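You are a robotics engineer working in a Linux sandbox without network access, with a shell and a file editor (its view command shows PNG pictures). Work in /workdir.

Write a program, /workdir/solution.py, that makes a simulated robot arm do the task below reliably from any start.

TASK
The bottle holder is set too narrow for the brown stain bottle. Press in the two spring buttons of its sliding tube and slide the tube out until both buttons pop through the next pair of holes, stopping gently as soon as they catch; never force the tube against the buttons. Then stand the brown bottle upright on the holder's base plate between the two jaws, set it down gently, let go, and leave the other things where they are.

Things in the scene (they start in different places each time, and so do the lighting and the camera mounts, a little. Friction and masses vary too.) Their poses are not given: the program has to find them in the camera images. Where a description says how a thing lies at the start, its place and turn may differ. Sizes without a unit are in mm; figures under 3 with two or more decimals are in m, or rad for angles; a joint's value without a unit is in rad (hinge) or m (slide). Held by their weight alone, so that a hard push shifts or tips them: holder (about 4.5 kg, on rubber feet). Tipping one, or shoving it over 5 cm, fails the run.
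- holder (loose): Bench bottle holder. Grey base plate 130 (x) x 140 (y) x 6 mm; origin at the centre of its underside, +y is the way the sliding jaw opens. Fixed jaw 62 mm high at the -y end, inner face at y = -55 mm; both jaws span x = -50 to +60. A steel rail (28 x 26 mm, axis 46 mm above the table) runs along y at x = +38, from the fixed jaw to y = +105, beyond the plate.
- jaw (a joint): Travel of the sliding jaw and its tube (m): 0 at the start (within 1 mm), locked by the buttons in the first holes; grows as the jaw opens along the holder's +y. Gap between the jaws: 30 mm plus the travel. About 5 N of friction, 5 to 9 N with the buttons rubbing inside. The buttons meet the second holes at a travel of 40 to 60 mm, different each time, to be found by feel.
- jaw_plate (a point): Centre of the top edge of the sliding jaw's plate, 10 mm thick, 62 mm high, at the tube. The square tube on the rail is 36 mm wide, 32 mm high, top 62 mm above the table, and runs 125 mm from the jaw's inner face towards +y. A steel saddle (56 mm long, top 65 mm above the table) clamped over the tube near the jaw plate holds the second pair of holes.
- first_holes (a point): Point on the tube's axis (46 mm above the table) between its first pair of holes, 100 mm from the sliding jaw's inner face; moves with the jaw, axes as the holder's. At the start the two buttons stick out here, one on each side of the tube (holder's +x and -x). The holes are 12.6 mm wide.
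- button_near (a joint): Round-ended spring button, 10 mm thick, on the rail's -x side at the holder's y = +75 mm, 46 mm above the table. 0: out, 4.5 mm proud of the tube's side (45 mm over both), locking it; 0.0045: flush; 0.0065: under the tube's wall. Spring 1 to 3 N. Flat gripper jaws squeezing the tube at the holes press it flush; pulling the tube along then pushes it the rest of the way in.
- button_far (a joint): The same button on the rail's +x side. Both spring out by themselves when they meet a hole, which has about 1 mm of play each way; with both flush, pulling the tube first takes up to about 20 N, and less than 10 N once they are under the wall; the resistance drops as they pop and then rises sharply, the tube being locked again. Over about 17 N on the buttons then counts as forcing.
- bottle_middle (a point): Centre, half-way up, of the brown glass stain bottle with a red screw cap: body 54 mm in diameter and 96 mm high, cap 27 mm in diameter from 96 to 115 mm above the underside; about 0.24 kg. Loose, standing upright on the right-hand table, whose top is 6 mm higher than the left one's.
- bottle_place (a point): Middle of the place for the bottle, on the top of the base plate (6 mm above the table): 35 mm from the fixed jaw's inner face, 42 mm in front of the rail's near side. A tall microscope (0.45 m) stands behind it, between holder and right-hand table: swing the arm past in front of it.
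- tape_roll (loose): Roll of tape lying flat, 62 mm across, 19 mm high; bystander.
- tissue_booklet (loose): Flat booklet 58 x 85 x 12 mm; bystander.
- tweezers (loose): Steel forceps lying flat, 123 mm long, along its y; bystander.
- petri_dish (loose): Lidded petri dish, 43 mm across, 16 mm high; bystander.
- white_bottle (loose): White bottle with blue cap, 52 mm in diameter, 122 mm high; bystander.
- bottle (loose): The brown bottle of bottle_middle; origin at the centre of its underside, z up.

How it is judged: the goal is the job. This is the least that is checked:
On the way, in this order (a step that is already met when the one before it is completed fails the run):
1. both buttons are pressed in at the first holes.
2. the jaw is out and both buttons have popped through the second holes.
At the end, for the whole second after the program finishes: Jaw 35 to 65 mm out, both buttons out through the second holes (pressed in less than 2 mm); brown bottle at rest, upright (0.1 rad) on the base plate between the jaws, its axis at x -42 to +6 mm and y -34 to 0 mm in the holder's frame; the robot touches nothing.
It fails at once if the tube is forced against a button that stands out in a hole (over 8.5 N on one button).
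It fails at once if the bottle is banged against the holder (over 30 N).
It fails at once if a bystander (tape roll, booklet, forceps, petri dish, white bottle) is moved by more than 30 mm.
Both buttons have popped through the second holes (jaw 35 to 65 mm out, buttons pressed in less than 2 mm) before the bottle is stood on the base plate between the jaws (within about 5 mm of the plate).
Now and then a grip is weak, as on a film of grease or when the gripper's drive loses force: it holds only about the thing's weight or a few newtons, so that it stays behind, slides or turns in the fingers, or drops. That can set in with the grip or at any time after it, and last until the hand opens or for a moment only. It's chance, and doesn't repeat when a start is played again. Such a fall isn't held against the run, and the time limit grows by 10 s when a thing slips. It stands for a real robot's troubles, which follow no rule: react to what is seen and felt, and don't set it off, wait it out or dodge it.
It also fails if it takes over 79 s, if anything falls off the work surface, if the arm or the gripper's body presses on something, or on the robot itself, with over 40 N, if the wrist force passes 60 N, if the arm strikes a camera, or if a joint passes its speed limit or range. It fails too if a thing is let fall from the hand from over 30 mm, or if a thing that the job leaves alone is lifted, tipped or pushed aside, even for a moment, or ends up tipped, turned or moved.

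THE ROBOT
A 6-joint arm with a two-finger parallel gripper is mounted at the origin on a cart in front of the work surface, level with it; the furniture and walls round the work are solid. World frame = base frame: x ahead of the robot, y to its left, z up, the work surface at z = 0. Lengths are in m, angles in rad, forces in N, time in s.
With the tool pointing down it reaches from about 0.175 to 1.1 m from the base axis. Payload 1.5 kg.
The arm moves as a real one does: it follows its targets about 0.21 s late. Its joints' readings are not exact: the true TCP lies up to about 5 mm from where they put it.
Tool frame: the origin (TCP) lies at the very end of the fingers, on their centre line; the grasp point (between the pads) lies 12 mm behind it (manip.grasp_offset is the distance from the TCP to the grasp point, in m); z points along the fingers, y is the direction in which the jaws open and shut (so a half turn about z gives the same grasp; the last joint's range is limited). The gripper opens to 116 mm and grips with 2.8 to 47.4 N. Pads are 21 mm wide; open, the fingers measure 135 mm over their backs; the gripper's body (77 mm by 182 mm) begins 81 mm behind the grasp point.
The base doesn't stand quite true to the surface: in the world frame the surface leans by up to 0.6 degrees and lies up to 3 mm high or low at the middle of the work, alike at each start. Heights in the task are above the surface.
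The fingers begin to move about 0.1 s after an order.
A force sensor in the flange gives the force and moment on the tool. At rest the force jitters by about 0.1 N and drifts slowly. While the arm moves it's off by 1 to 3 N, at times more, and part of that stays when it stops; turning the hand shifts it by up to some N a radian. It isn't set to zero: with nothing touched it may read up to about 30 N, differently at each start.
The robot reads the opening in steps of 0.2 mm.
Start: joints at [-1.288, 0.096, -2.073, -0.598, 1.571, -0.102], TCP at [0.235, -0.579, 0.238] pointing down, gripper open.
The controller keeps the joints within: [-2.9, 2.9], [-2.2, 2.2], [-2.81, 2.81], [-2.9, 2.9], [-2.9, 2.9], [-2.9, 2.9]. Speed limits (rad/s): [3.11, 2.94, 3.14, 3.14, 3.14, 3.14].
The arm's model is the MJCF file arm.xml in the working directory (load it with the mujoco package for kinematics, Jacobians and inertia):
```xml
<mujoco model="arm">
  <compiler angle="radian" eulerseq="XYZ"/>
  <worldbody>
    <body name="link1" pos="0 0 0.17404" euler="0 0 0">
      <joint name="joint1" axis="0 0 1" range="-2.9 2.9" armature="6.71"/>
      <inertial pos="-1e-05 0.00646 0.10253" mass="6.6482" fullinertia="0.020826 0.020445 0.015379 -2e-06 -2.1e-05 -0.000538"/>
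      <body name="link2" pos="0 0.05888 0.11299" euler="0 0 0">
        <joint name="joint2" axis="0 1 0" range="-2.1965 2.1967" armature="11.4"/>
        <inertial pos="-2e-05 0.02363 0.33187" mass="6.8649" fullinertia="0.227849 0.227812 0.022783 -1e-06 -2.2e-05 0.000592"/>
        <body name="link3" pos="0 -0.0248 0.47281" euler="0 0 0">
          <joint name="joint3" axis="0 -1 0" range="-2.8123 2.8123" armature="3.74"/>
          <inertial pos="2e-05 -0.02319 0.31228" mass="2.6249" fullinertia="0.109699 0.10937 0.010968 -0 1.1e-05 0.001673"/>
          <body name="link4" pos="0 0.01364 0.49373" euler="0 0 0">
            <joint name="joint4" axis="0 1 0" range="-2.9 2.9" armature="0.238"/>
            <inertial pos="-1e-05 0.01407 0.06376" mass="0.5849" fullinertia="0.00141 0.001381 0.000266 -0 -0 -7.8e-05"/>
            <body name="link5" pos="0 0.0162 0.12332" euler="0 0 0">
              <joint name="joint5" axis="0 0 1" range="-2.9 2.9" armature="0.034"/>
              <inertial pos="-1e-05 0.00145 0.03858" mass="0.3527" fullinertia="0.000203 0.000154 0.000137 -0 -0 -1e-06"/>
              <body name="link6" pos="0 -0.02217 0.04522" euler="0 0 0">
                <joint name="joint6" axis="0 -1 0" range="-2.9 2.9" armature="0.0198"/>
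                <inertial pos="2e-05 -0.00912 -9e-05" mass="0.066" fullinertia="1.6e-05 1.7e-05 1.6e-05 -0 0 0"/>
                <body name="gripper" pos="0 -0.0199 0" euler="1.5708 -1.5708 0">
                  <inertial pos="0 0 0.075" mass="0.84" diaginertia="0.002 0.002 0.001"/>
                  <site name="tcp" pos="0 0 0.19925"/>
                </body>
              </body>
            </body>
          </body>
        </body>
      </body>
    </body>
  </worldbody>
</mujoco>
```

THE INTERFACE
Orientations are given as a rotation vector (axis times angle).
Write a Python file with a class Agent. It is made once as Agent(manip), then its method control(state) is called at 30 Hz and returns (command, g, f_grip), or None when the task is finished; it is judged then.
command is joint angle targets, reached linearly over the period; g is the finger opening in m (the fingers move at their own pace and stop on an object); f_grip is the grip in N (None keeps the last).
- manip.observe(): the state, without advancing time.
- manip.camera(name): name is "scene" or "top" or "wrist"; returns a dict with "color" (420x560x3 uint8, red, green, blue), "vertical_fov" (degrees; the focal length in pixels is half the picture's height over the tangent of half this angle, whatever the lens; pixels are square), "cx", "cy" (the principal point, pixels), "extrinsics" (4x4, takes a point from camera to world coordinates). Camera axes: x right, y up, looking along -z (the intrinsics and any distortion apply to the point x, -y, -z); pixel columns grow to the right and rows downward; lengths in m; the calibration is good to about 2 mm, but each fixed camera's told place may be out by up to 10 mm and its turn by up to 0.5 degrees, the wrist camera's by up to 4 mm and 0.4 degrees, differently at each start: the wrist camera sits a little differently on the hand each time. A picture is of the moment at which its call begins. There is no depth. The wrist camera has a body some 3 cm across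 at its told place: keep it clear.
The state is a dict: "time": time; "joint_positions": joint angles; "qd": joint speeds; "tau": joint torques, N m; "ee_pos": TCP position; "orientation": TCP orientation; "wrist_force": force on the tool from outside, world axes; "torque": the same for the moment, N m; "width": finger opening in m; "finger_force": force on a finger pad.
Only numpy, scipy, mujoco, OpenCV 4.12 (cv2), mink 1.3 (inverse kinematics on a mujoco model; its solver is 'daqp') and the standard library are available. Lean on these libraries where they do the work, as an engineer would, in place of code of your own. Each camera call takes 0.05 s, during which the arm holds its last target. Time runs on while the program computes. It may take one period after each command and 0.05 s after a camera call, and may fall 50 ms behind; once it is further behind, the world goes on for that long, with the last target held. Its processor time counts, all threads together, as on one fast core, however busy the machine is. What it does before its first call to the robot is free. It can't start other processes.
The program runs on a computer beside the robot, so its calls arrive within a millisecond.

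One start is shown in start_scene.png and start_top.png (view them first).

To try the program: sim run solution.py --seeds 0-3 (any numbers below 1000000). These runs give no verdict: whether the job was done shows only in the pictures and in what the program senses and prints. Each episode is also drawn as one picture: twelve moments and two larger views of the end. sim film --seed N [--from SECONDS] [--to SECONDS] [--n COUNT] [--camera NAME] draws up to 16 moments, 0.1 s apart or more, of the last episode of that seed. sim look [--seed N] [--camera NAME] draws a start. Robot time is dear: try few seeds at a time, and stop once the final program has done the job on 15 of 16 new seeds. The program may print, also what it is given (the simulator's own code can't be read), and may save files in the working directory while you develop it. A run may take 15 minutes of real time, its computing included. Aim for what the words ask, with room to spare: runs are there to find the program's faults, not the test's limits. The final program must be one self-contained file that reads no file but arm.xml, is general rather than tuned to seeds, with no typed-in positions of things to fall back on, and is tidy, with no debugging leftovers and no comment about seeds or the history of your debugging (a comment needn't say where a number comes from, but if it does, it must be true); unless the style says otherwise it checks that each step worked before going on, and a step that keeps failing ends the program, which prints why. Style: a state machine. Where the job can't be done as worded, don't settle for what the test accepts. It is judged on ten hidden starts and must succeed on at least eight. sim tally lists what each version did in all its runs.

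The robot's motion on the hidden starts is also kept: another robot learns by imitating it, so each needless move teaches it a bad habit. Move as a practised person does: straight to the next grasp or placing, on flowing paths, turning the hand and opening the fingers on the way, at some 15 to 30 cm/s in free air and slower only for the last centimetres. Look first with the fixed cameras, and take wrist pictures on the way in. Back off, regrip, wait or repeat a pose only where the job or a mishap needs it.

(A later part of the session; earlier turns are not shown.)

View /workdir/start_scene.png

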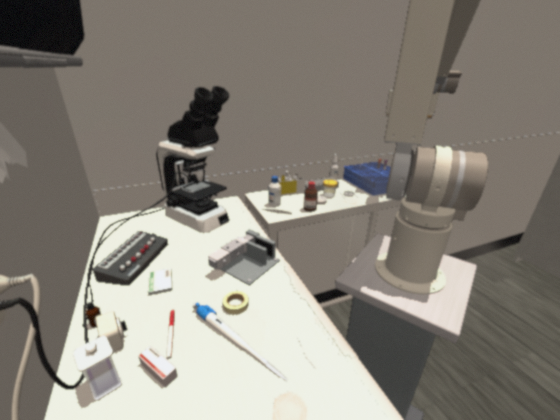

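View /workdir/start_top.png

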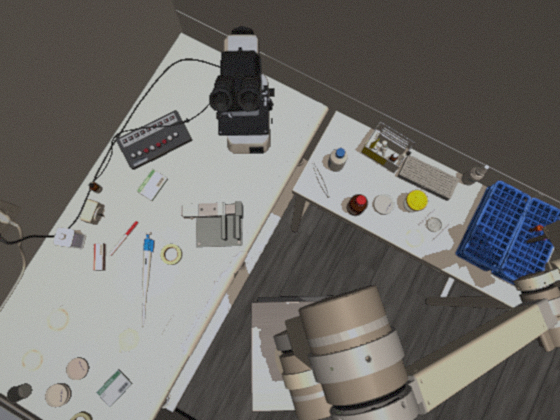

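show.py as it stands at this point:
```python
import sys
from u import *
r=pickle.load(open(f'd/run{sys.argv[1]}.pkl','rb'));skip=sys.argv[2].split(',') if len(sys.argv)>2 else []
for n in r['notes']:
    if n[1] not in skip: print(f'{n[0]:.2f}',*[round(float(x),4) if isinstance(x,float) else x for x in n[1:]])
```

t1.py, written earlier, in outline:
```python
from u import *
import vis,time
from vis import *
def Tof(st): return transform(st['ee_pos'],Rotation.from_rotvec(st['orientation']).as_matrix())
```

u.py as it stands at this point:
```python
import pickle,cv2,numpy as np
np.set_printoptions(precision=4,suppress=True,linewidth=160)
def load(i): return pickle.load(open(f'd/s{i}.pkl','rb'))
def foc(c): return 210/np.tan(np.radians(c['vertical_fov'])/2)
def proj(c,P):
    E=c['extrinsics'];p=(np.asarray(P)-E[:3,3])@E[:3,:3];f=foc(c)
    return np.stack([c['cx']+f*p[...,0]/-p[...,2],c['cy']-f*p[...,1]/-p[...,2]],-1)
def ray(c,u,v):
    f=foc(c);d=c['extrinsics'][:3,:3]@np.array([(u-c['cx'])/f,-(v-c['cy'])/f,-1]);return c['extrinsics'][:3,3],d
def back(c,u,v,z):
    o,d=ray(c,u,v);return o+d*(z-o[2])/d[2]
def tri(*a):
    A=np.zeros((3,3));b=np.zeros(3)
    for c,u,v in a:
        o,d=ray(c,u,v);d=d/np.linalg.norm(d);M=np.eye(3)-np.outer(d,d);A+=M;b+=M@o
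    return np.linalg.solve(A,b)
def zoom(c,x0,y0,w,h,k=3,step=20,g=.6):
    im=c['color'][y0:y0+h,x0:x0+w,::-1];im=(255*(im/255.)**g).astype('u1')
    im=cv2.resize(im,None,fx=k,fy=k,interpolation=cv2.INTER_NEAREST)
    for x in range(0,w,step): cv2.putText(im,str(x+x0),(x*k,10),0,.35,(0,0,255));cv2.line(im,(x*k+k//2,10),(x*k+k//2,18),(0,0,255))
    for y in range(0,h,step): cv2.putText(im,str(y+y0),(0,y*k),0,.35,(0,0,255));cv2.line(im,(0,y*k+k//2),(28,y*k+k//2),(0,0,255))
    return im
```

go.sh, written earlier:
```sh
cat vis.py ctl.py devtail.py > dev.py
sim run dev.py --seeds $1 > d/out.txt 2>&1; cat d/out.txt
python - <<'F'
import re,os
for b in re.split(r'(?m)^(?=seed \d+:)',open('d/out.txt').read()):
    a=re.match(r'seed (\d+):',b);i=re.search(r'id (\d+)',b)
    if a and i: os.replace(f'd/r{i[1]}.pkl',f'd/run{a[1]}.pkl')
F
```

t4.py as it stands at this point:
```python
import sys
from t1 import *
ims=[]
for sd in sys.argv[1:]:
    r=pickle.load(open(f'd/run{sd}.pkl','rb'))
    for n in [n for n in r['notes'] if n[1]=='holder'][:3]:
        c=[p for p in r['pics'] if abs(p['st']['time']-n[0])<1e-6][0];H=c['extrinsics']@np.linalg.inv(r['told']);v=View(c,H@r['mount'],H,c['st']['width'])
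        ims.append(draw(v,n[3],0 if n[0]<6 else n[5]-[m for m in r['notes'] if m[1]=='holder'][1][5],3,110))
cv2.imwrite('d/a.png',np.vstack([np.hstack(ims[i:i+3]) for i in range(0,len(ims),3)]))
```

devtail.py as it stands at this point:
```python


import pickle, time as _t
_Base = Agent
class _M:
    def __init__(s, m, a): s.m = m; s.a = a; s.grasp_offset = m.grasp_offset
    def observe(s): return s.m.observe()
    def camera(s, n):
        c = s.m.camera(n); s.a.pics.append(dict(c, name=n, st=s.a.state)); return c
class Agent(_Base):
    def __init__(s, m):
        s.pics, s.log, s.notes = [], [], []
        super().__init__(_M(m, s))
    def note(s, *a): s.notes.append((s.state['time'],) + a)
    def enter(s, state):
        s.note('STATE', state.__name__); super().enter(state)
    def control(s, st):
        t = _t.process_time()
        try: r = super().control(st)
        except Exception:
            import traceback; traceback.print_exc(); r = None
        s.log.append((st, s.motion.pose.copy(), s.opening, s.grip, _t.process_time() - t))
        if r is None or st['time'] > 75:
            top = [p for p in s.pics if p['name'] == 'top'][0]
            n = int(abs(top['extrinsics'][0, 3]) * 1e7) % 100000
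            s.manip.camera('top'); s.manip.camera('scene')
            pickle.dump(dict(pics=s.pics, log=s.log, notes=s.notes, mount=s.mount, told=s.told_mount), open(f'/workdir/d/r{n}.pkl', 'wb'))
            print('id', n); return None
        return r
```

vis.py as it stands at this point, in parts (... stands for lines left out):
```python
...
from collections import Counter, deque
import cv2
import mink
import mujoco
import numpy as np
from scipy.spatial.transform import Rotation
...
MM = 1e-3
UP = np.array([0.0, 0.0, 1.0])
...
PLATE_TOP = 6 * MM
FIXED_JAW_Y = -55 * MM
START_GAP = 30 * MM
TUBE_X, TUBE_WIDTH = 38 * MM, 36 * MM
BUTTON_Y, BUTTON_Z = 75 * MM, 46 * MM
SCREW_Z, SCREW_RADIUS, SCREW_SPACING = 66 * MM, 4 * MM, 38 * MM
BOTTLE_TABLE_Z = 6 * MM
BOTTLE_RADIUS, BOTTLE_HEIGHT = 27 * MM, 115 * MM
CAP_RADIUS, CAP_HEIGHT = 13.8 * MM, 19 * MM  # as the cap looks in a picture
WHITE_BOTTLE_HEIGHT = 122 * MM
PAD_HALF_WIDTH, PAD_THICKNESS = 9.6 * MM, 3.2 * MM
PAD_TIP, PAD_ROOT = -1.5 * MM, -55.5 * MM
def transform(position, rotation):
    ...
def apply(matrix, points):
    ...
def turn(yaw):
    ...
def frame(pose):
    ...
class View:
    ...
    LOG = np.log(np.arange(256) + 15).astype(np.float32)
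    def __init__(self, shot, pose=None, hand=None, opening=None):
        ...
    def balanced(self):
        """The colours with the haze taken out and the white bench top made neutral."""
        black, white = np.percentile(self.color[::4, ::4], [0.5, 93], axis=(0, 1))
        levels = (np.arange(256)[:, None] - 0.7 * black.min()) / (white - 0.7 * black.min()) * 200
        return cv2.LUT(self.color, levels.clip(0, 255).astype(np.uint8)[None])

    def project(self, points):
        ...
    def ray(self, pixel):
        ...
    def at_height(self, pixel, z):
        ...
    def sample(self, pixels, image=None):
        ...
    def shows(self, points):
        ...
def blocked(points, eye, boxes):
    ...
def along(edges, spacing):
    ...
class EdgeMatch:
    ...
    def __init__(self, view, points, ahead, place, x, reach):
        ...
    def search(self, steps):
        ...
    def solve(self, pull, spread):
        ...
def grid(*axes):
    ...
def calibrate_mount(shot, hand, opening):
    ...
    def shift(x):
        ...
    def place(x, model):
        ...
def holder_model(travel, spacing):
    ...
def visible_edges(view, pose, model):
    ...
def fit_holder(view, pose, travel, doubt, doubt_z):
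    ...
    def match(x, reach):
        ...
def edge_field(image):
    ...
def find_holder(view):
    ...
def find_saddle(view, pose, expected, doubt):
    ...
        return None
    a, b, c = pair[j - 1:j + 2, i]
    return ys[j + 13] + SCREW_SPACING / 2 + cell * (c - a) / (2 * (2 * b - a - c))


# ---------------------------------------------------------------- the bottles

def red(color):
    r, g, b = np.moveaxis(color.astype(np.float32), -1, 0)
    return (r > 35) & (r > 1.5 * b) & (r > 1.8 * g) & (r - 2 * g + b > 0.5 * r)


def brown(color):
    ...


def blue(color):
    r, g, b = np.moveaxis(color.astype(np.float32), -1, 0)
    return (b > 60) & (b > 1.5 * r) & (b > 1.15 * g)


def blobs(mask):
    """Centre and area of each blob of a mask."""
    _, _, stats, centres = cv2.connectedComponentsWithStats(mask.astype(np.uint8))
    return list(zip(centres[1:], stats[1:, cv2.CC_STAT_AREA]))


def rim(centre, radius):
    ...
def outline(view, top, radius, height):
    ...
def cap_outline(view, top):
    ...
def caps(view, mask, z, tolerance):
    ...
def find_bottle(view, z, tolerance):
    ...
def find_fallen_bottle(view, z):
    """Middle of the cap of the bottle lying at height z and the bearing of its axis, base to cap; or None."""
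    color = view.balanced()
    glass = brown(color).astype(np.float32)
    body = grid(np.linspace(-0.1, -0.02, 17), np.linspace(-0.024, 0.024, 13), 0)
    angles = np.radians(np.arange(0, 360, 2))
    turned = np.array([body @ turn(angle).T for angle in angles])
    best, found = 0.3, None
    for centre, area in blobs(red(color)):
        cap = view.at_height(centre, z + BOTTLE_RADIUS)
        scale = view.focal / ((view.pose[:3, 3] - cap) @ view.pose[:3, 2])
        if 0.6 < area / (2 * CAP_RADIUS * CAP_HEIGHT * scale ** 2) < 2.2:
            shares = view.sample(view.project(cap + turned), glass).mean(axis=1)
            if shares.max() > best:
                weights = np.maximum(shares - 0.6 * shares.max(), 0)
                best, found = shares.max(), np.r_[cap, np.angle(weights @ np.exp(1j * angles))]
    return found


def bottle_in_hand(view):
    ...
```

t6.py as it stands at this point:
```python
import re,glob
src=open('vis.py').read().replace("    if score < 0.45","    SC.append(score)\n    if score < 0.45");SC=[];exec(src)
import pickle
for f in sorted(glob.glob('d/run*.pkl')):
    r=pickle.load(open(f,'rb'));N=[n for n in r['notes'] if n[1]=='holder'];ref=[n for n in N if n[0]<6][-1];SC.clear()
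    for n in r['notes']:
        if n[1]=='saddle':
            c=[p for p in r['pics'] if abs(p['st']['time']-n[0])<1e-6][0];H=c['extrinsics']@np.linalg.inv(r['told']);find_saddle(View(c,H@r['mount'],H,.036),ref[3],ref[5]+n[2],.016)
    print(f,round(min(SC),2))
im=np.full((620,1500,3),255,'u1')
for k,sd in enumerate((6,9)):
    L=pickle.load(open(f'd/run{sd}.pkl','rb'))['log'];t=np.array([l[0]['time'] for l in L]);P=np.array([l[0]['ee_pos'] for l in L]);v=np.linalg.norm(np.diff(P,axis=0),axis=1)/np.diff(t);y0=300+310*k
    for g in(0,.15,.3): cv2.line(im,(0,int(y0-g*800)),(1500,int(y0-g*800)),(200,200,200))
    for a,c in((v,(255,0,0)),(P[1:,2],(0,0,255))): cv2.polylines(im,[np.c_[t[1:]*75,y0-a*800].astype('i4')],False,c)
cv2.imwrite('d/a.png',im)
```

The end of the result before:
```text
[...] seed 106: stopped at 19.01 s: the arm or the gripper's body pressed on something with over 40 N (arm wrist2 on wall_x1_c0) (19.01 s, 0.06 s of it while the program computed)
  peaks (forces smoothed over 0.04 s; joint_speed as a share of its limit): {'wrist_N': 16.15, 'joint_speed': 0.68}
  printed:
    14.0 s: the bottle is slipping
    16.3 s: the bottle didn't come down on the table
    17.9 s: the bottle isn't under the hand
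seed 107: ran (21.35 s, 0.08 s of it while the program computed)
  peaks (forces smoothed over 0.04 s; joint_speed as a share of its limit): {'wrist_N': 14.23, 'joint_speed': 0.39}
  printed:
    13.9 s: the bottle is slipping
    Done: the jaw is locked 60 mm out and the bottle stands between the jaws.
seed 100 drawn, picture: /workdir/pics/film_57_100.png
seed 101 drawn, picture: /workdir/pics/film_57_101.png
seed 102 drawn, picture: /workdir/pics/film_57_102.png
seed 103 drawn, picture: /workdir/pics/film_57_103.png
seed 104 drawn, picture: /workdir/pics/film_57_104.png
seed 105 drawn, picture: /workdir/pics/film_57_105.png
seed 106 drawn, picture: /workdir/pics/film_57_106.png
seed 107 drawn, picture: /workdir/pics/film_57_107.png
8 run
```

```bash
cd /workdir; sim film --seed 106 --from 13.4 --to 19 --n 16 --camera wrist; sim film --seed 106 --from 13.4 --to 19 --n 16 --camera scene
```

View /workdir/pics/part_7_106.png

View /workdir/pics/film_57_106.png

```text
picture: /workdir/pics/part_7_106.png
picture: /workdir/pics/part_8_106.png
```

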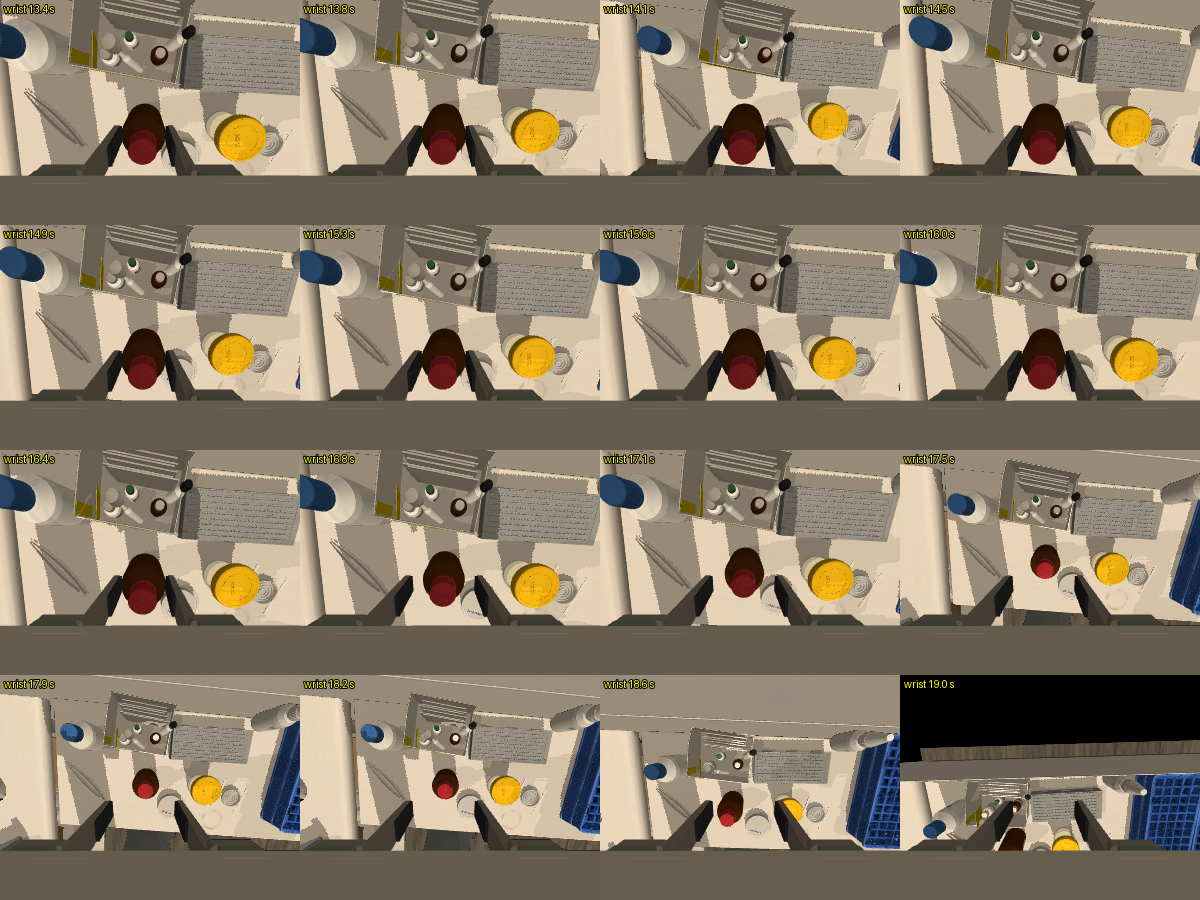

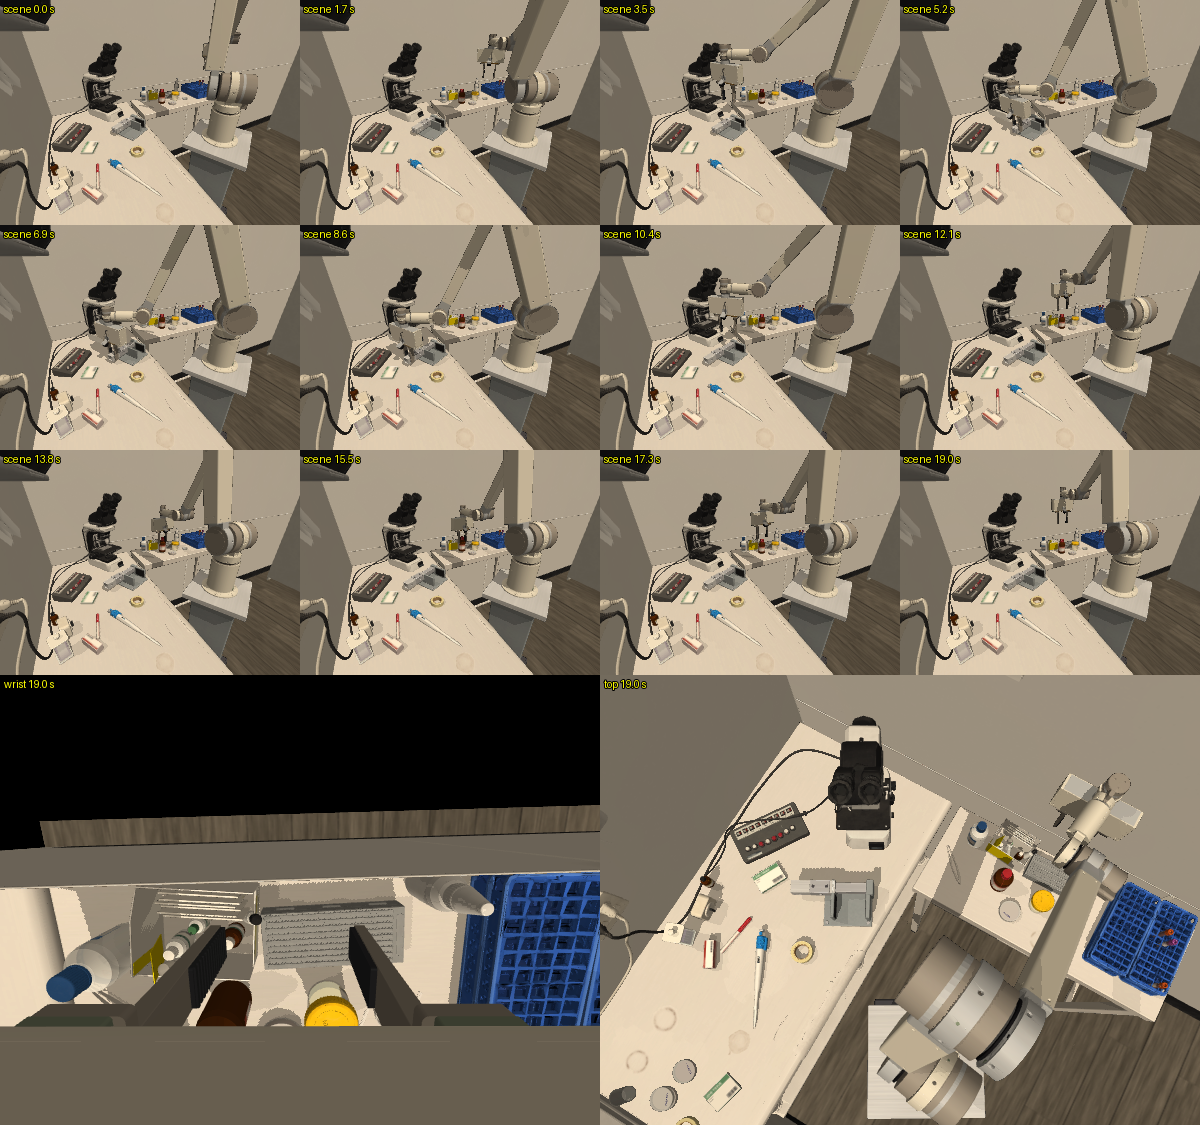

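```bash
cd /workdir; sed -i "s/if r is None or st\['time'\] > 75:/if r is None or st['time'] > 75 or (STOP and s.notes[-1][1] == 'search'):/; s/^_Base = Agent/_Base = Agent; STOP = True/" devtail.py; sh go.sh 106-107 | grep -v drawn; for i in 106 107; do python show.py $i pull,down,saddle,holder | awk '$1>11'; done
cat > t7.py <<'E'
import sys
from t1 import *
rows=[]
for sd in sys.argv[1:]:
    r=pickle.load(open(f'd/run{sd}.pkl','rb'));ts=[n[0] for n in r['notes'] if n[1] in('bottle','held','search')];a=[];b=[]
    for t in (ts[1:7]+ts[-2:]):
        c=[p for p in r['pics'] if abs(p['st']['time']-t)<1e-6][0];col=View(c).balanced();m=red(col)
        a.append(col[170:340,180:350,::-1]);b.append(np.dstack([0*m,brown(col)*100,m*255]).astype('u1')[170:340,180:350])
    rows+=[np.hstack(a),np.hstack(b)]
cv2.imwrite('d/a.png',cv2.resize(np.vstack(rows),None,fx=1.4,fy=1.4))
E
python t7.py 106 107
```

View /workdir/d/a.png

```text
seed 106: ran (17.4 s)
  peaks (forces smoothed over 0.04 s; joint_speed as a share of its limit): {'wrist_N': 15.66, 'joint_speed': 0.38}
  printed:
    13.9 s: the bottle is slipping
    14.6 s: the bottle didn't come down on the table
    id 18431
seed 107: ran (20.08 s)
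  peaks (forces smoothed over 0.04 s; joint_speed as a share of its limit): {'wrist_N': 14.22, 'joint_speed': 0.39}
  printed:
    Done: the jaw is locked 60 mm out and the bottle stands between the jaws.
    id 16952
2 run
11.53 bottle [ 0.4668 -0.1303  0.1856] [ 0.4991 -0.2231  0.006 ]
12.05 bottle [ 0.4954 -0.219   0.1564] None
12.80 STATE grip_bottle
13.17 held [-0.0152 -0.0003  0.0888]
13.17 STATE carry
13.65 held [-0.0156 -0.0003  0.0958]
13.87 held [-0.0122 -0.0002  0.0888]
13.87 STATE put_back
14.18 held [-0.0124 -0.0003  0.0872]
14.63 STATE regrip_bottle
14.90 bottle [ 0.4961 -0.221   0.1038] None
14.90 STATE search_bottle
15.95 search wrist None None
11.93 bottle [ 0.4462 -0.0279  0.1873] [ 0.4671 -0.1091  0.006 ]
12.45 bottle [ 0.469  -0.1107  0.1582] [ 0.4668 -0.109   0.006 ]
13.23 STATE grip_bottle
13.60 held [0.002  0.0005 0.0651]
13.60 STATE carry
14.08 held [0.0031 0.0007 0.0652]
14.30 held [0.0034 0.0007 0.065 ]
14.75 held [0.0022 0.0005 0.0656]
15.20 held [0.0018 0.0005 0.0662]
15.55 STATE set_down
16.15 held [0.0023 0.0003 0.066 ]
16.60 held [0.0018 0.0005 0.0659]
17.48 held [0.0018 0.0006 0.0658]
17.48 STATE let_go
18.60 final -0.0204 -0.0093 -0.0099
18.60 STATE done
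```

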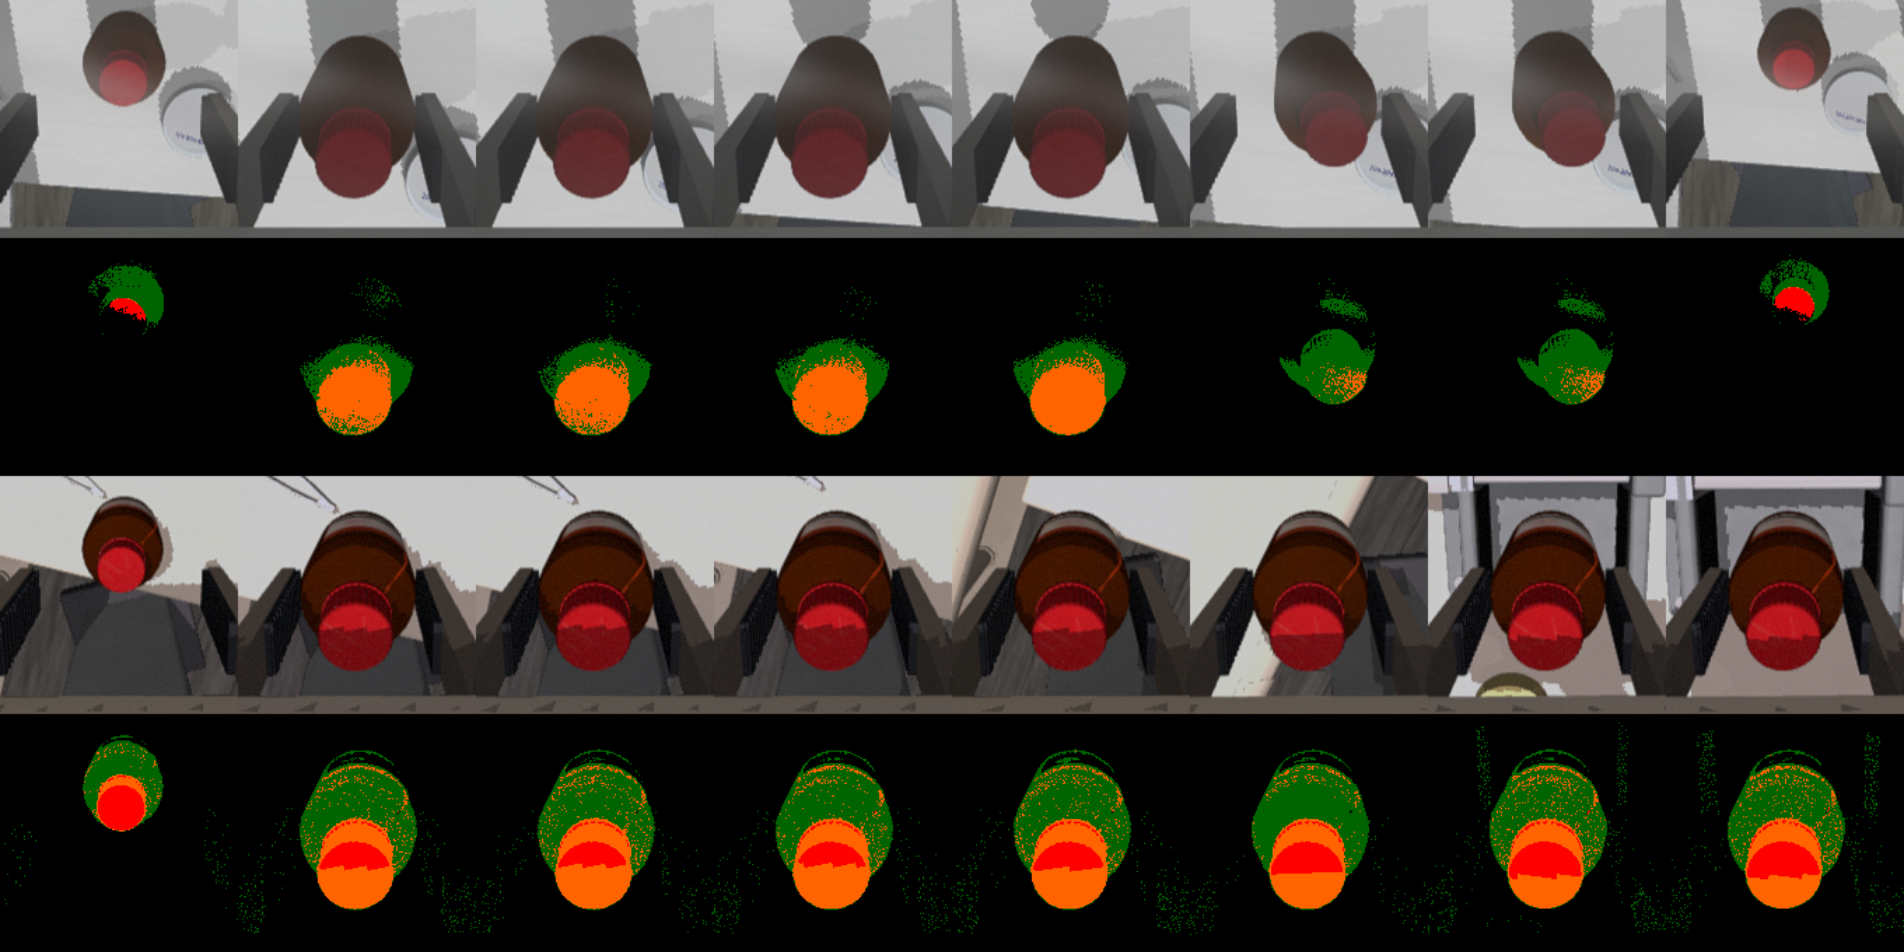

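```bash
cd /workdir; python - <<'E'
v=open('vis.py').read()
i=v.index("def red(color)");j=v.index("def blobs(")
v=v[:i]+'''# Colours are told by the differences between channels, which glare and haze leave alone.

def channels(color):
    return np.moveaxis(color.astype(np.float32), -1, 0)


def red(color):
    r, g, b = channels(color)
    return (r - g > 11 + 0.15 * r) & (np.abs(g - b + 0.15 * (r - g)) < 0.33 * (r - g))


def brown(color):
    r, g, b = channels(color)
    return (r < 150) & (r - g > 2 + 0.06 * r) & (r - b > 3 + 0.1 * r) & (g - b < r - g)


def blue(color):
    r, g, b = channels(color)
    return (b - r > 15 + 0.2 * b) & (b - g > 0.1 * b)


'''+v[j:]
v=v.replace("return cv2.LUT(self.color, levels","return cv2.LUT(cv2.medianBlur(self.color, 3), levels")
v=v.replace("scale ** 2) < 2.2","scale ** 2) < 1.8")
open('vis.py','w').write(v)
E
cat > t8.py <<'E'
from t1 import *
import glob
rng=np.random.default_rng(1)
def glare(c,at,a):
    yy,xx=np.mgrid[:420,:560];g=a*np.exp(-((xx-at[0])**2+(yy-at[1])**2)/2/60**2)[...,None]
    im=c['color'];return dict(c,color=(im*(1-g)+g*np.percentile(im,95,axis=(0,1))).astype('u1'))
for a in(0,.35):
  print('glare',a)
  for f in sorted(glob.glob('d/run*.pkl')):
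    r=pickle.load(open(f,'rb'));o=[];h=[]
    for n in r['notes']:
        if n[1] in('bottle','held','final') and n[0]<21:
            c=[p for p in r['pics'] if abs(p['st']['time']-n[0])<1e-6][0];H=c['extrinsics']@np.linalg.inv(r['told']);c2=glare(c,(280+rng.normal()*25,250+rng.normal()*25),a);v=View(c2,H@r['mount'],H,c['st']['width'])
            if n[1]=='held':
                x=bottle_in_hand(v);h.append(None if x is None else (x[[0,2]]*1e3).round().astype(int).tolist())
            else:
                x=find_bottle(v,.006 if n[1]=='bottle' else .011,1.3);o.append(None if x is None else (x[:2]*1e3).round().astype(int).tolist())
    print(f[5:-4],o,h)
  out=[]
  for c in [load(i)['top'] for i in range(12)]+[pickle.load(open(f'd/run{i}.pkl','rb'))['pics'][1] for i in(106,107)]:
    b0=find_bottle(View(c),.006,2);v=View(glare(c,proj(c,b0),a));b=find_bottle(v,.006,2);k=list(caps(v,blue(v.balanced()),.128,2.2))
    ra=[round(ar/cap_outline(v,b0+[0,0,.115])[1],2) for ce,ar in blobs(red(v.balanced())) if np.linalg.norm(ce-proj(c,b0+[0,0,.11]))<4]
    out.append((None if b is None else (b[:2]*1e3).round().astype(int).tolist(),ra,sum(np.linalg.norm(x-b0)<.3 for x in k).item(),len(k)))
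  print(out)
for sd in(1,4):
    r=pickle.load(open(f'd/run{sd}.pkl','rb'))
    for n in r['notes']:
        if n[1] in('fallen','search'):
            c=[p for p in r['pics'] if abs(p['st']['time']-n[0])<1e-6][0]
            if c['name']!='wrist':print(n,find_fallen_bottle(View(c),.006),find_bottle(View(c),.006,2));continue
            H=c['extrinsics']@np.linalg.inv(r['told']);v=View(c,H@r['mount'],H,c['st']['width']);print(n[1],n[-1],find_fallen_bottle(v,.006),find_bottle(v,.006,1.3))
E
python t8.py; python t7.py 106 107 9
```

View /workdir/d/a.png

```text
glare 0
0 [[502, -129], [501, -129], [334, 289]] [[1, 67], [2, 67], [2, 66], [1, 66], [1, 67], [1, 67], [1, 67], [0, 95]]
1 [[482, -253], [482, -253]] [[1, 68], [3, 68], [2, 68], [2, 67], [2, 67], [2, 68]]
106 [[500, -221], [499, -222], [486, -230]] [[1, 68], [2, 68], [1, 68], [1, 68]]
107 [[467, -109], [466, -109], [455, 348]] [[1, 66], [2, 66], [2, 66], [2, 66], [1, 67], [1, 67], [1, 67], [1, 66]]
2 [[432, -168], [431, -167], [437, 294]] [[1, 66], [2, 67], [3, 66], [1, 66], [2, 67], [1, 68], [1, 68], [1, 68]]
3 [[522, -107], [521, -107], [439, 249]] [[1, 67], [2, 67], [2, 66], [1, 66], [1, 67], [1, 67], [1, 75], [0, 75]]
4 [[486, -231], [485, -230]] [[1, 68], [2, 68], [2, 68], [2, 66]]
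5 [[514, -184], [514, -183], [446, 271], [444, 271], [442, 243]] [[1, 68], [2, 68], [2, 68], [1, 66], [1, 67], [2, 63], [3, 64], [3, 64], [2, 64], [2, 64]]
6 [[570, -74], [570, -74], [366, 299]] [[1, 67], [2, 67], [2, 67], [1, 66], [1, 67], [1, 67], [1, 67], [1, 67]]
7 [[523, -204], [523, -204], [515, -116], [514, -116], [514, -116]] [[1, 67], [2, 67], [2, 67], [1, 66], [2, 67], [3, 66], [2, 66], [1, 67], [2, 67], [1, 67], [1, 67]]
8 [[457, -205], [457, -204], [458, -205]] [[1, 67], [2, 66], [1, 66], [1, 67], [2, 66], [3, 66], [2, 65], [1, 65], [1, 66], [1, 67], [1, 66], [1, 66], [2, 67]]
9 [[550, -136], [548, -134], [447, 269]] [[3, 67], [4, 67], [4, 67], [3, 66], [3, 66], [4, 67], [3, 67], [3, 67]]
[([504, -132], [np.float64(1.13)], 1, 2), ([472, -241], [np.float64(1.15)], 1, 2), ([439, -167], [np.float64(1.16)], 1, 2), ([522, -117], [np.float64(1.14)], 1, 2), ([472, -228], [np.float64(1.04)], 1, 2), ([508, -184], [np.float64(1.17)], 1, 2), ([571, -80], [np.float64(1.09)], 1, 2), ([525, -206], [np.float64(1.16)], 1, 2), ([455, -211], [np.float64(1.15)], 1, 2), ([555, -134], [np.float64(1.14)], 1, 2), ([497, -152], [np.float64(1.1)], 1, 2), ([528, -121], [np.float64(1.16)], 1, 2), ([493, -229], [np.float64(1.11)], 1, 2), ([465, -119], [np.float64(1.16)], 1, 2)]
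glare 0.35
0 [[502, -129], [502, -129], [334, 289]] [[1, 68], [2, 67], [2, 67], [1, 67], [1, 67], [1, 68], [1, 68], [-1, 97]]
1 [[482, -253], [482, -253]] [[1, 69], [2, 69], [2, 68], [2, 68], [2, 68], [2, 68]]
106 [[500, -221], [497, -220], None] [[-17, 94], [-13, 88], [-15, 91], [-15, 90]]
107 [[467, -109], [467, -109], [456, 348]] [[1, 67], [2, 67], [2, 67], [2, 66], [1, 66], [1, 67], [1, 67], [1, 67]]
2 [[432, -167], [431, -167], [437, 294]] [[1, 67], [1, 69], [3, 66], [1, 67], [1, 68], [1, 68], [0, 68], [1, 68]]
3 [[522, -107], [521, -107], [439, 249]] [[1, 67], [2, 67], [2, 68], [1, 67], [1, 67], [1, 68], [0, 76], [0, 76]]
4 [[486, -231], [485, -230]] [[0, 70], [-2, 76], [2, 69], [1, 68]]
5 [[514, -184], [514, -183], [446, 271], [444, 271], [442, 243]] [[1, 69], [1, 69], [1, 69], [1, 67], [1, 68], [2, 64], [3, 64], [3, 64], [2, 65], [2, 64]]
6 [[570, -74], [570, -74], [366, 299]] [[1, 67], [2, 67], [2, 67], [1, 66], [1, 67], [1, 67], [1, 67], [1, 67]]
7 [[523, -204], [523, -204], [515, -116], [514, -116], [515, -116]] [[0, 70], [1, 69], [1, 69], [0, 69], [1, 69], [2, 67], [1, 67], [0, 69], [1, 69], [0, 68], [0, 68]]
8 [[457, -205], [458, -204], [458, -205]] [[1, 67], [2, 67], [1, 67], [1, 67], [2, 66], [3, 67], [2, 67], [1, 66], [1, 66], [1, 67], [1, 67], [1, 66], [2, 66]]
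9 [[549, -136], [548, -134], [447, 269]] [[3, 67], [3, 69], [4, 68], [3, 66], [3, 68], [3, 67], [3, 67], [3, 68]]
[([504, -131], [np.float64(1.11)], 1, 2), ([472, -241], [np.float64(0.98)], 1, 2), ([439, -167], [np.float64(1.1)], 1, 2), ([523, -117], [np.float64(1.01)], 1, 2), ([472, -228], [np.float64(1.04)], 1, 2), ([508, -185], [np.float64(1.08)], 1, 2), ([572, -79], [np.float64(0.84)], 1, 2), ([525, -206], [np.float64(1.02)], 1, 2), ([454, -210], [np.float64(1.17)], 1, 2), ([556, -134], [np.float64(1.0)], 1, 2), ([497, -153], [np.float64(1.02)], 1, 2), ([531, -120], [np.float64(1.04)], 1, 2), ([492, -229], [np.float64(1.08)], 1, 2), ([465, -119], [np.float64(1.13)], 1, 2)]
search None None None
(18.3833, 'search', 'top', None, None) None None
(18.4667, 'search', 'scene', None, array([ 0.4097,  0.1456,  0.033 , -2.0013])) [ 0.4094  0.1446  0.033  -1.9571] None
search [ 0.4139  0.1363  0.033  -2.1203] [ 0.4139  0.1362  0.033  -2.1231] None
fallen [ 0.4138  0.1362  0.033  -2.1214] [ 0.4139  0.1362  0.033  -2.1231] None
fallen [ 0.4137  0.1351  0.033  -2.1133] [ 0.4138  0.1349  0.033  -2.1116] None
search [ 0.4219  0.1361  0.033  -1.8529] [ 0.4222  0.1361  0.033  -1.8422] None
fallen [ 0.4219  0.1363  0.033  -1.8496] [ 0.4222  0.1361  0.033  -1.8422] None
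fallen [ 0.4224  0.1354  0.033  -1.8419] [ 0.4225  0.1352  0.033  -1.8336] None
search None None [ 0.4784 -0.248   0.006 ]
search [ 0.4123 -0.1358  0.033  -1.9843] [ 0.4122 -0.1358  0.033  -1.9889] None
fallen [ 0.4129 -0.1346  0.033  -2.0038] [ 0.4129 -0.1347  0.033  -2.0077] None
fallen [ 0.4132 -0.1349  0.033  -2.0059] [ 0.4131 -0.135   0.033  -2.0141] None
search None None [ 0.5089 -0.2373  0.006 ]
```

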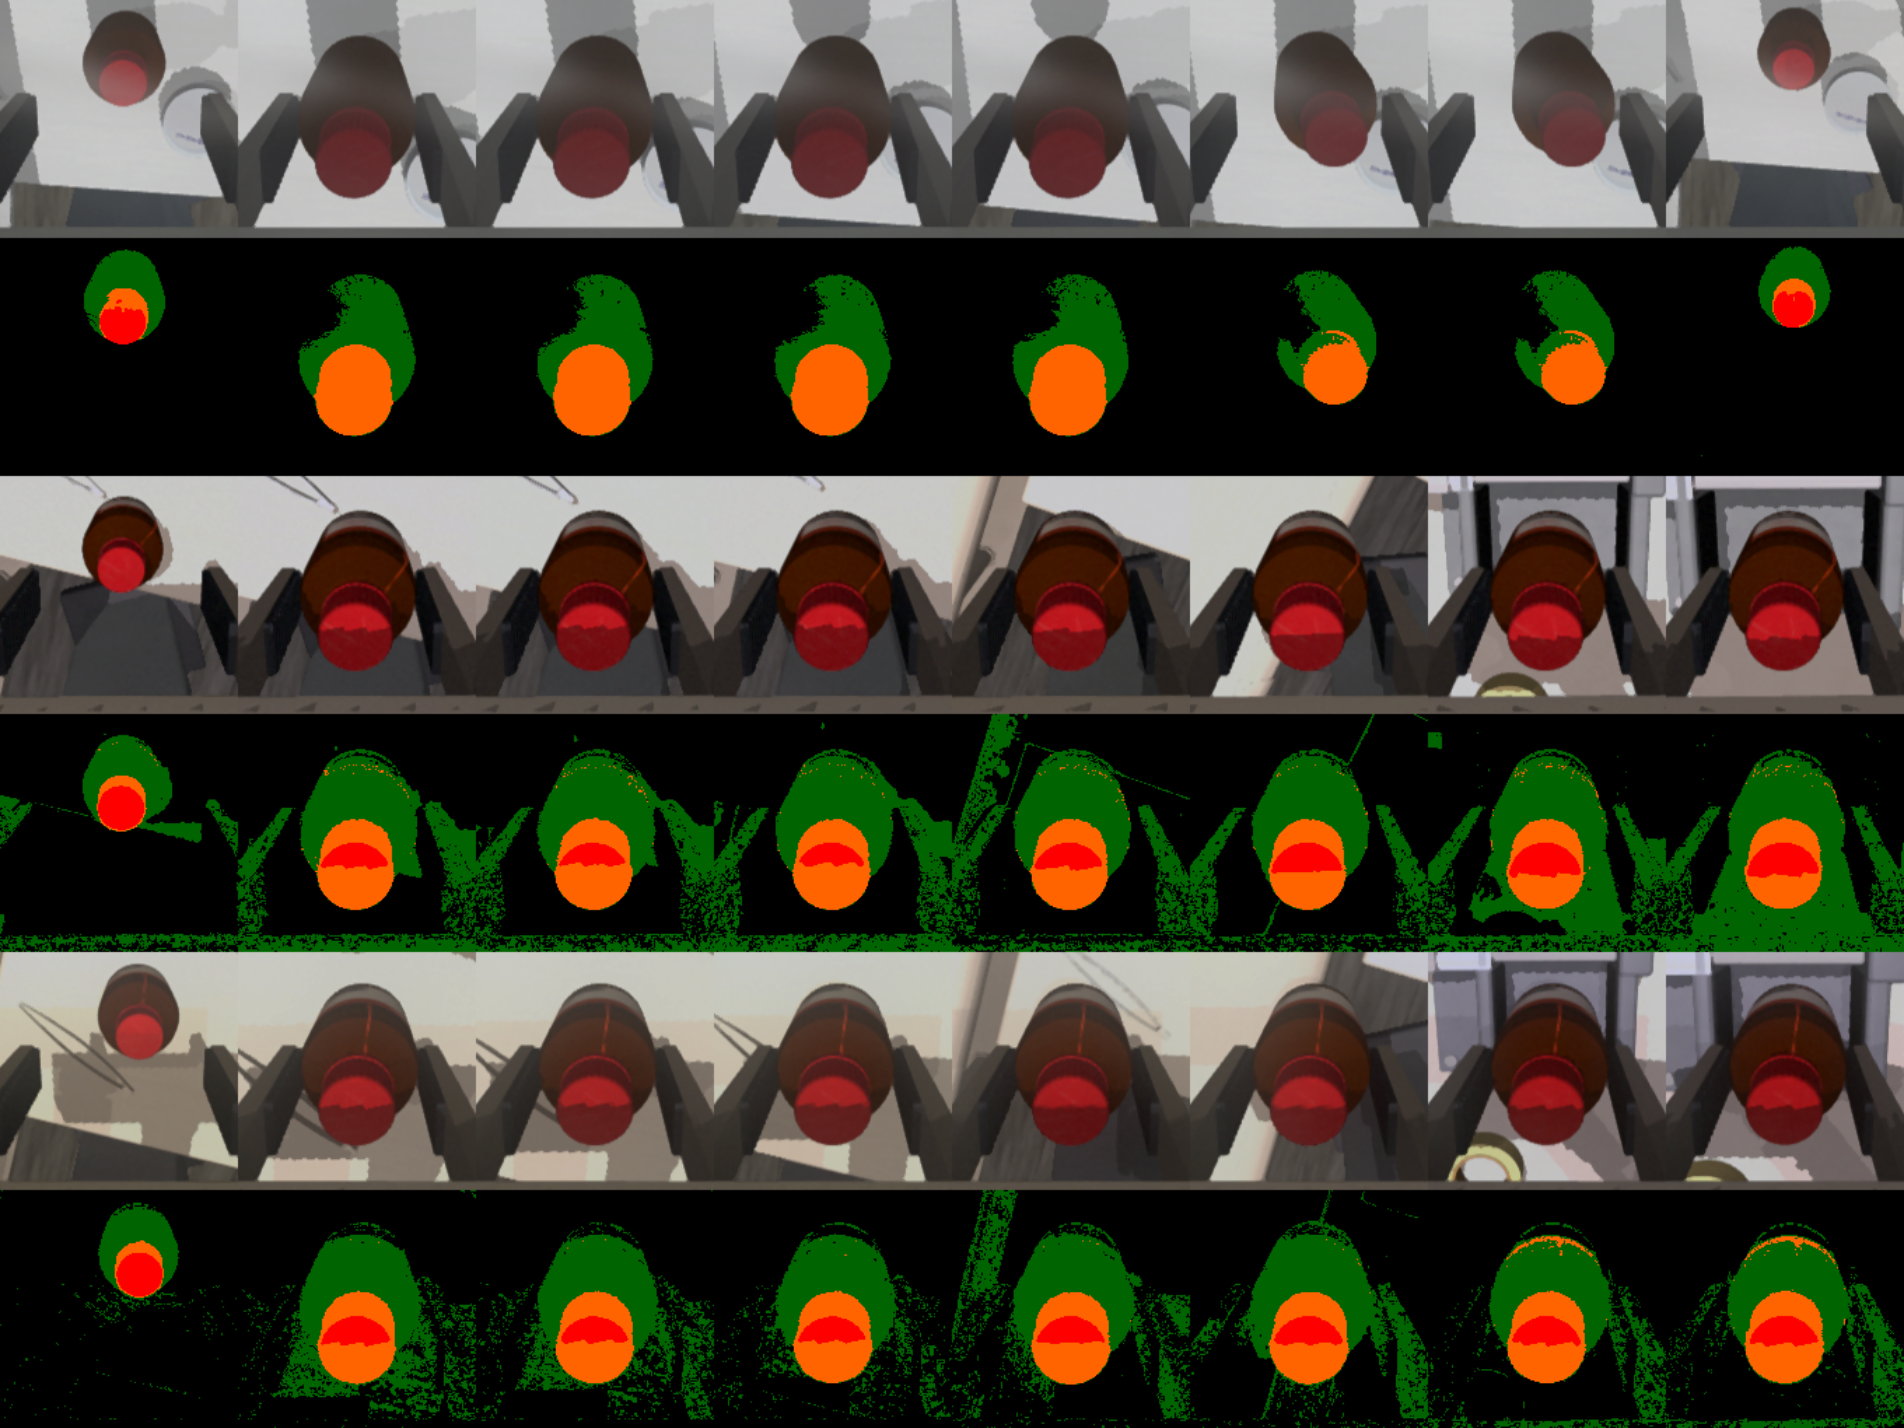

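```bash
cd /workdir; sed -i 's/(r - g > 11 + 0.15 \* r)/(r - g > 8 + 0.11 * r)/; s/(r < 150) & (r - g > 2 + 0.06 \* r)/(r < 140) \& (r - g > 4 + 0.06 * r)/' vis.py; python t8.py | grep -E "^(glare|106|4 |9 |107|\[)" ; python show.py 3 pull | tail -62 | awk '$2!="down" || NR%2'; python - <<'E'
from u import *
r=pickle.load(open('d/run3.pkl','rb'))
print([(round(l[0]['time'],2),round(l[0]['finger_force'],1),round(l[0]['width']*1e3,1),round(float(l[0]['wrist_force'][2]),1)) for l in r['log'] if 17<l[0]['time']<18.6])
E
```

```text
glare 0
106 [[500, -221], [499, -222], [488, -229]] [[1, 67], [2, 67], [2, 67], [1, 67]]
107 [[467, -109], [466, -109], [455, 348]] [[1, 66], [2, 66], [2, 66], [2, 66], [1, 66], [1, 67], [1, 66], [1, 66]]
4 [[486, -231], [485, -230]] [[1, 68], [2, 68], [2, 68], [2, 66]]
9 [[550, -136], [548, -134], [447, 269]] [[3, 67], [4, 67], [4, 67], [3, 66], [3, 66], [4, 67], [3, 66], [4, 66]]
[([504, -132], [np.float64(1.13)], 1, 2), ([472, -241], [np.float64(1.2)], 1, 2), ([439, -167], [np.float64(1.16)], 1, 2), ([522, -117], [np.float64(1.15)], 1, 2), ([472, -228], [np.float64(1.09)], 1, 2), ([508, -184], [np.float64(1.19)], 1, 2), ([570, -80], [np.float64(1.21)], 1, 2), ([525, -206], [np.float64(1.16)], 1, 2), ([455, -211], [np.float64(1.16)], 1, 2), ([555, -134], [np.float64(1.16)], 1, 2), ([497, -152], [np.float64(1.1)], 1, 2), ([528, -121], [np.float64(1.18)], 1, 2), ([493, -229], [np.float64(1.13)], 1, 2), ([465, -119], [np.float64(1.16)], 1, 2)]
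glare 0.35
106 [[500, -221], [499, -222], [485, -230]] [[0, 70], [0, 70], [0, 71], [-2, 72]]
107 [[467, -109], [467, -109], [455, 348]] [[1, 66], [2, 66], [2, 67], [2, 66], [1, 66], [1, 67], [1, 67], [1, 67]]
4 [[486, -231], [485, -230]] [[1, 68], [2, 68], [3, 68], [2, 67]]
9 [[549, -136], [548, -134], [447, 269]] [[3, 66], [4, 67], [4, 67], [3, 66], [3, 67], [3, 67], [3, 67], [3, 67]]
[([504, -132], [np.float64(1.14)], 1, 2), ([471, -240], [np.float64(1.09)], 1, 2), ([438, -167], [np.float64(1.19)], 1, 2), ([522, -117], [np.float64(1.1)], 1, 2), ([472, -228], [np.float64(1.05)], 1, 2), ([508, -184], [np.float64(1.23)], 1, 2), ([572, -80], [np.float64(1.0)], 1, 2), ([525, -206], [np.float64(1.15)], 1, 2), ([454, -211], [np.float64(1.2)], 1, 2), ([556, -133], [np.float64(1.04)], 1, 2), ([497, -152], [np.float64(1.09)], 1, 2), ([530, -120], [np.float64(1.05)], 1, 2), ([493, -229], [np.float64(1.12)], 1, 2), ([465, -119], [np.float64(1.14)], 1, 2)]
10.68 saddle 0.054 0.0542
10.68 catch 7.7143 0.0017
10.68 STATE leave_tube
11.80 holder [0.4899 0.3844 0.1159] [0.4579 0.2625 0.0039 0.0526] 0.8 0.076
11.80 STATE reach_bottle
13.38 bottle [ 0.4779 -0.0345  0.186 ] [ 0.5217 -0.1068  0.006 ]
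13.87 bottle [ 0.5206 -0.1077  0.1595] [ 0.5215 -0.1068  0.006 ]
14.65 STATE grip_bottle
15.02 held [0.0013 0.0004 0.0758]
15.02 STATE carry
15.50 held [0.0024 0.0005 0.0671]
15.72 held [0.0025 0.0005 0.0665]
16.17 held [0.0015 0.0004 0.0664]
16.62 held [0.0013 0.0004 0.0668]
16.70 STATE set_down
16.77 down 96.0 [ 11.  -98.5] [ 0.1 -0.6 -0.2] 20.0
16.83 down 96.5 [  8.1 -80.4] [ 1.9  2.  -1.9] 20.0
16.90 down 97.1 [  5.3 -61.3] [-0.3  2.7 -0.2] 20.0
16.97 down 97.2 [  2.6 -43.7] [0.  1.6 1.3] 20.0
17.03 down 96.5 [ -0.2 -29. ] [-0.1  1.5  1.8] 20.0
17.10 down 94.5 [ -2.9 -18.2] [-0.3  1.2  0.5] 20.0
17.17 down 92.2 [ -3.5 -10.6] [ 0.4  0.2 -1.8] 20.0
17.23 down 88.9 [-2.7 -5.9] [ 0.6 -1.2 -0.2] 20.0
17.30 down 84.4 [-1.7 -3.4] [-0.3 -1.4 -0.7] 20.0
17.30 held [0.0014 0.0002 0.0678]
17.38 down 78.4 [ 0.6 -1.5] [-0.7 -1.4 -0.3] 20.0
17.45 down 73.9 [ 2.4 -0.5] [ 0.4 -1.7 -1.3] 6.0
17.52 down 68.9 [4.1 0.4] [ 0.4 -0.4 -0.4] 6.0
17.58 down 61.9 [4.3 0.5] [0.2 0.  0.9] 6.0
17.65 down 54.5 [3.9 0.4] [ 0.2 -0.2 -6.3] 6.0
17.72 down 47.2 [3.4 0.3] [0.8 0.2 1.1] 6.0
17.75 held [0.0006 0.0003 0.0758]
17.87 down 23.5 [3.3 0.2] [-1.1  1.3 -0.3] 40.0
17.93 down 17.5 [2.9 0. ] [-0.2  0.4 -0.1] 40.0
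18.00 down 11.4 [2.3 0. ] [ 0.3 -0.2  0.1] 6.0
18.07 down 5.7 [ 1.2 -0.1] [-0.4 -0.5 -0.4] 6.0
18.13 down 1.3 [ 0.4 -0.2] [ 0.1 -1.3  0.3] 6.0
18.20 held [0.0004 0.0005 0.0751]
18.20 STATE let_go
19.32 final -0.0201 -0.0121 -0.0129
19.32 STATE done
[(17.03, 20.0, 53.7, -0.6), (17.07, 20.0, 53.7, -1.3), (17.1, 20.0, 53.7, -1.6), (17.13, 20.0, 53.7, -2.6), (17.17, 20.0, 53.7, -3.6), (17.2, 20.0, 53.7, -1.7), (17.23, 20.0, 53.7, -2.4), (17.27, 20.0, 53.7, -2.9), (17.3, 20.0, 53.7, -2.5), (17.38, 20.0, 53.7, -2.1), (17.42, 6.0, 54.0, -2.4), (17.45, 6.0, 54.0, -3.1), (17.48, 6.0, 54.0, -2.1), (17.52, 6.0, 54.0, -2.6), (17.55, 6.0, 54.0, -1.4), (17.58, 6.0, 54.0, -1.5), (17.62, 6.0, 53.7, 0.1), (17.65, 6.0, 53.7, -8.7), (17.68, 6.0, 53.7, -0.5), (17.72, 6.0, 53.7, -1.3), (17.75, 6.0, 53.7, -1.8), (17.83, 40.0, 53.5, -2.0), (17.87, 40.0, 53.5, -2.5), (17.9, 40.0, 53.5, -2.2), (17.93, 40.0, 53.5, -2.0), (17.97, 6.0, 53.7, -1.5), (18.0, 6.0, 53.7, -1.8), (18.03, 6.0, 53.7, -1.8), (18.07, 6.0, 53.7, -2.3), (18.1, 6.0, 53.7, -1.8), (18.13, 6.0, 53.7, -1.5), (18.17, 6.0, 54.0, 8.5), (18.2, 6.0, 54.0, 10.4), (18.28, 6.0, 54.0, 11.0), (18.32, 6.0, 54.0, 10.4), (18.35, 6.0, 54.0, 10.5), (18.38, 0.0, 55.3, -0.5), (18.42, 0.0, 58.2, 0.5), (18.45, 0.0, 62.0, 0.3), (18.48, 0.0, 66.0, -0.2), (18.52, 0.0, 70.2, 0.2), (18.55, 0.0, 73.1, -0.3), (18.58, 0.0, 74.5, -0.5)]
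```

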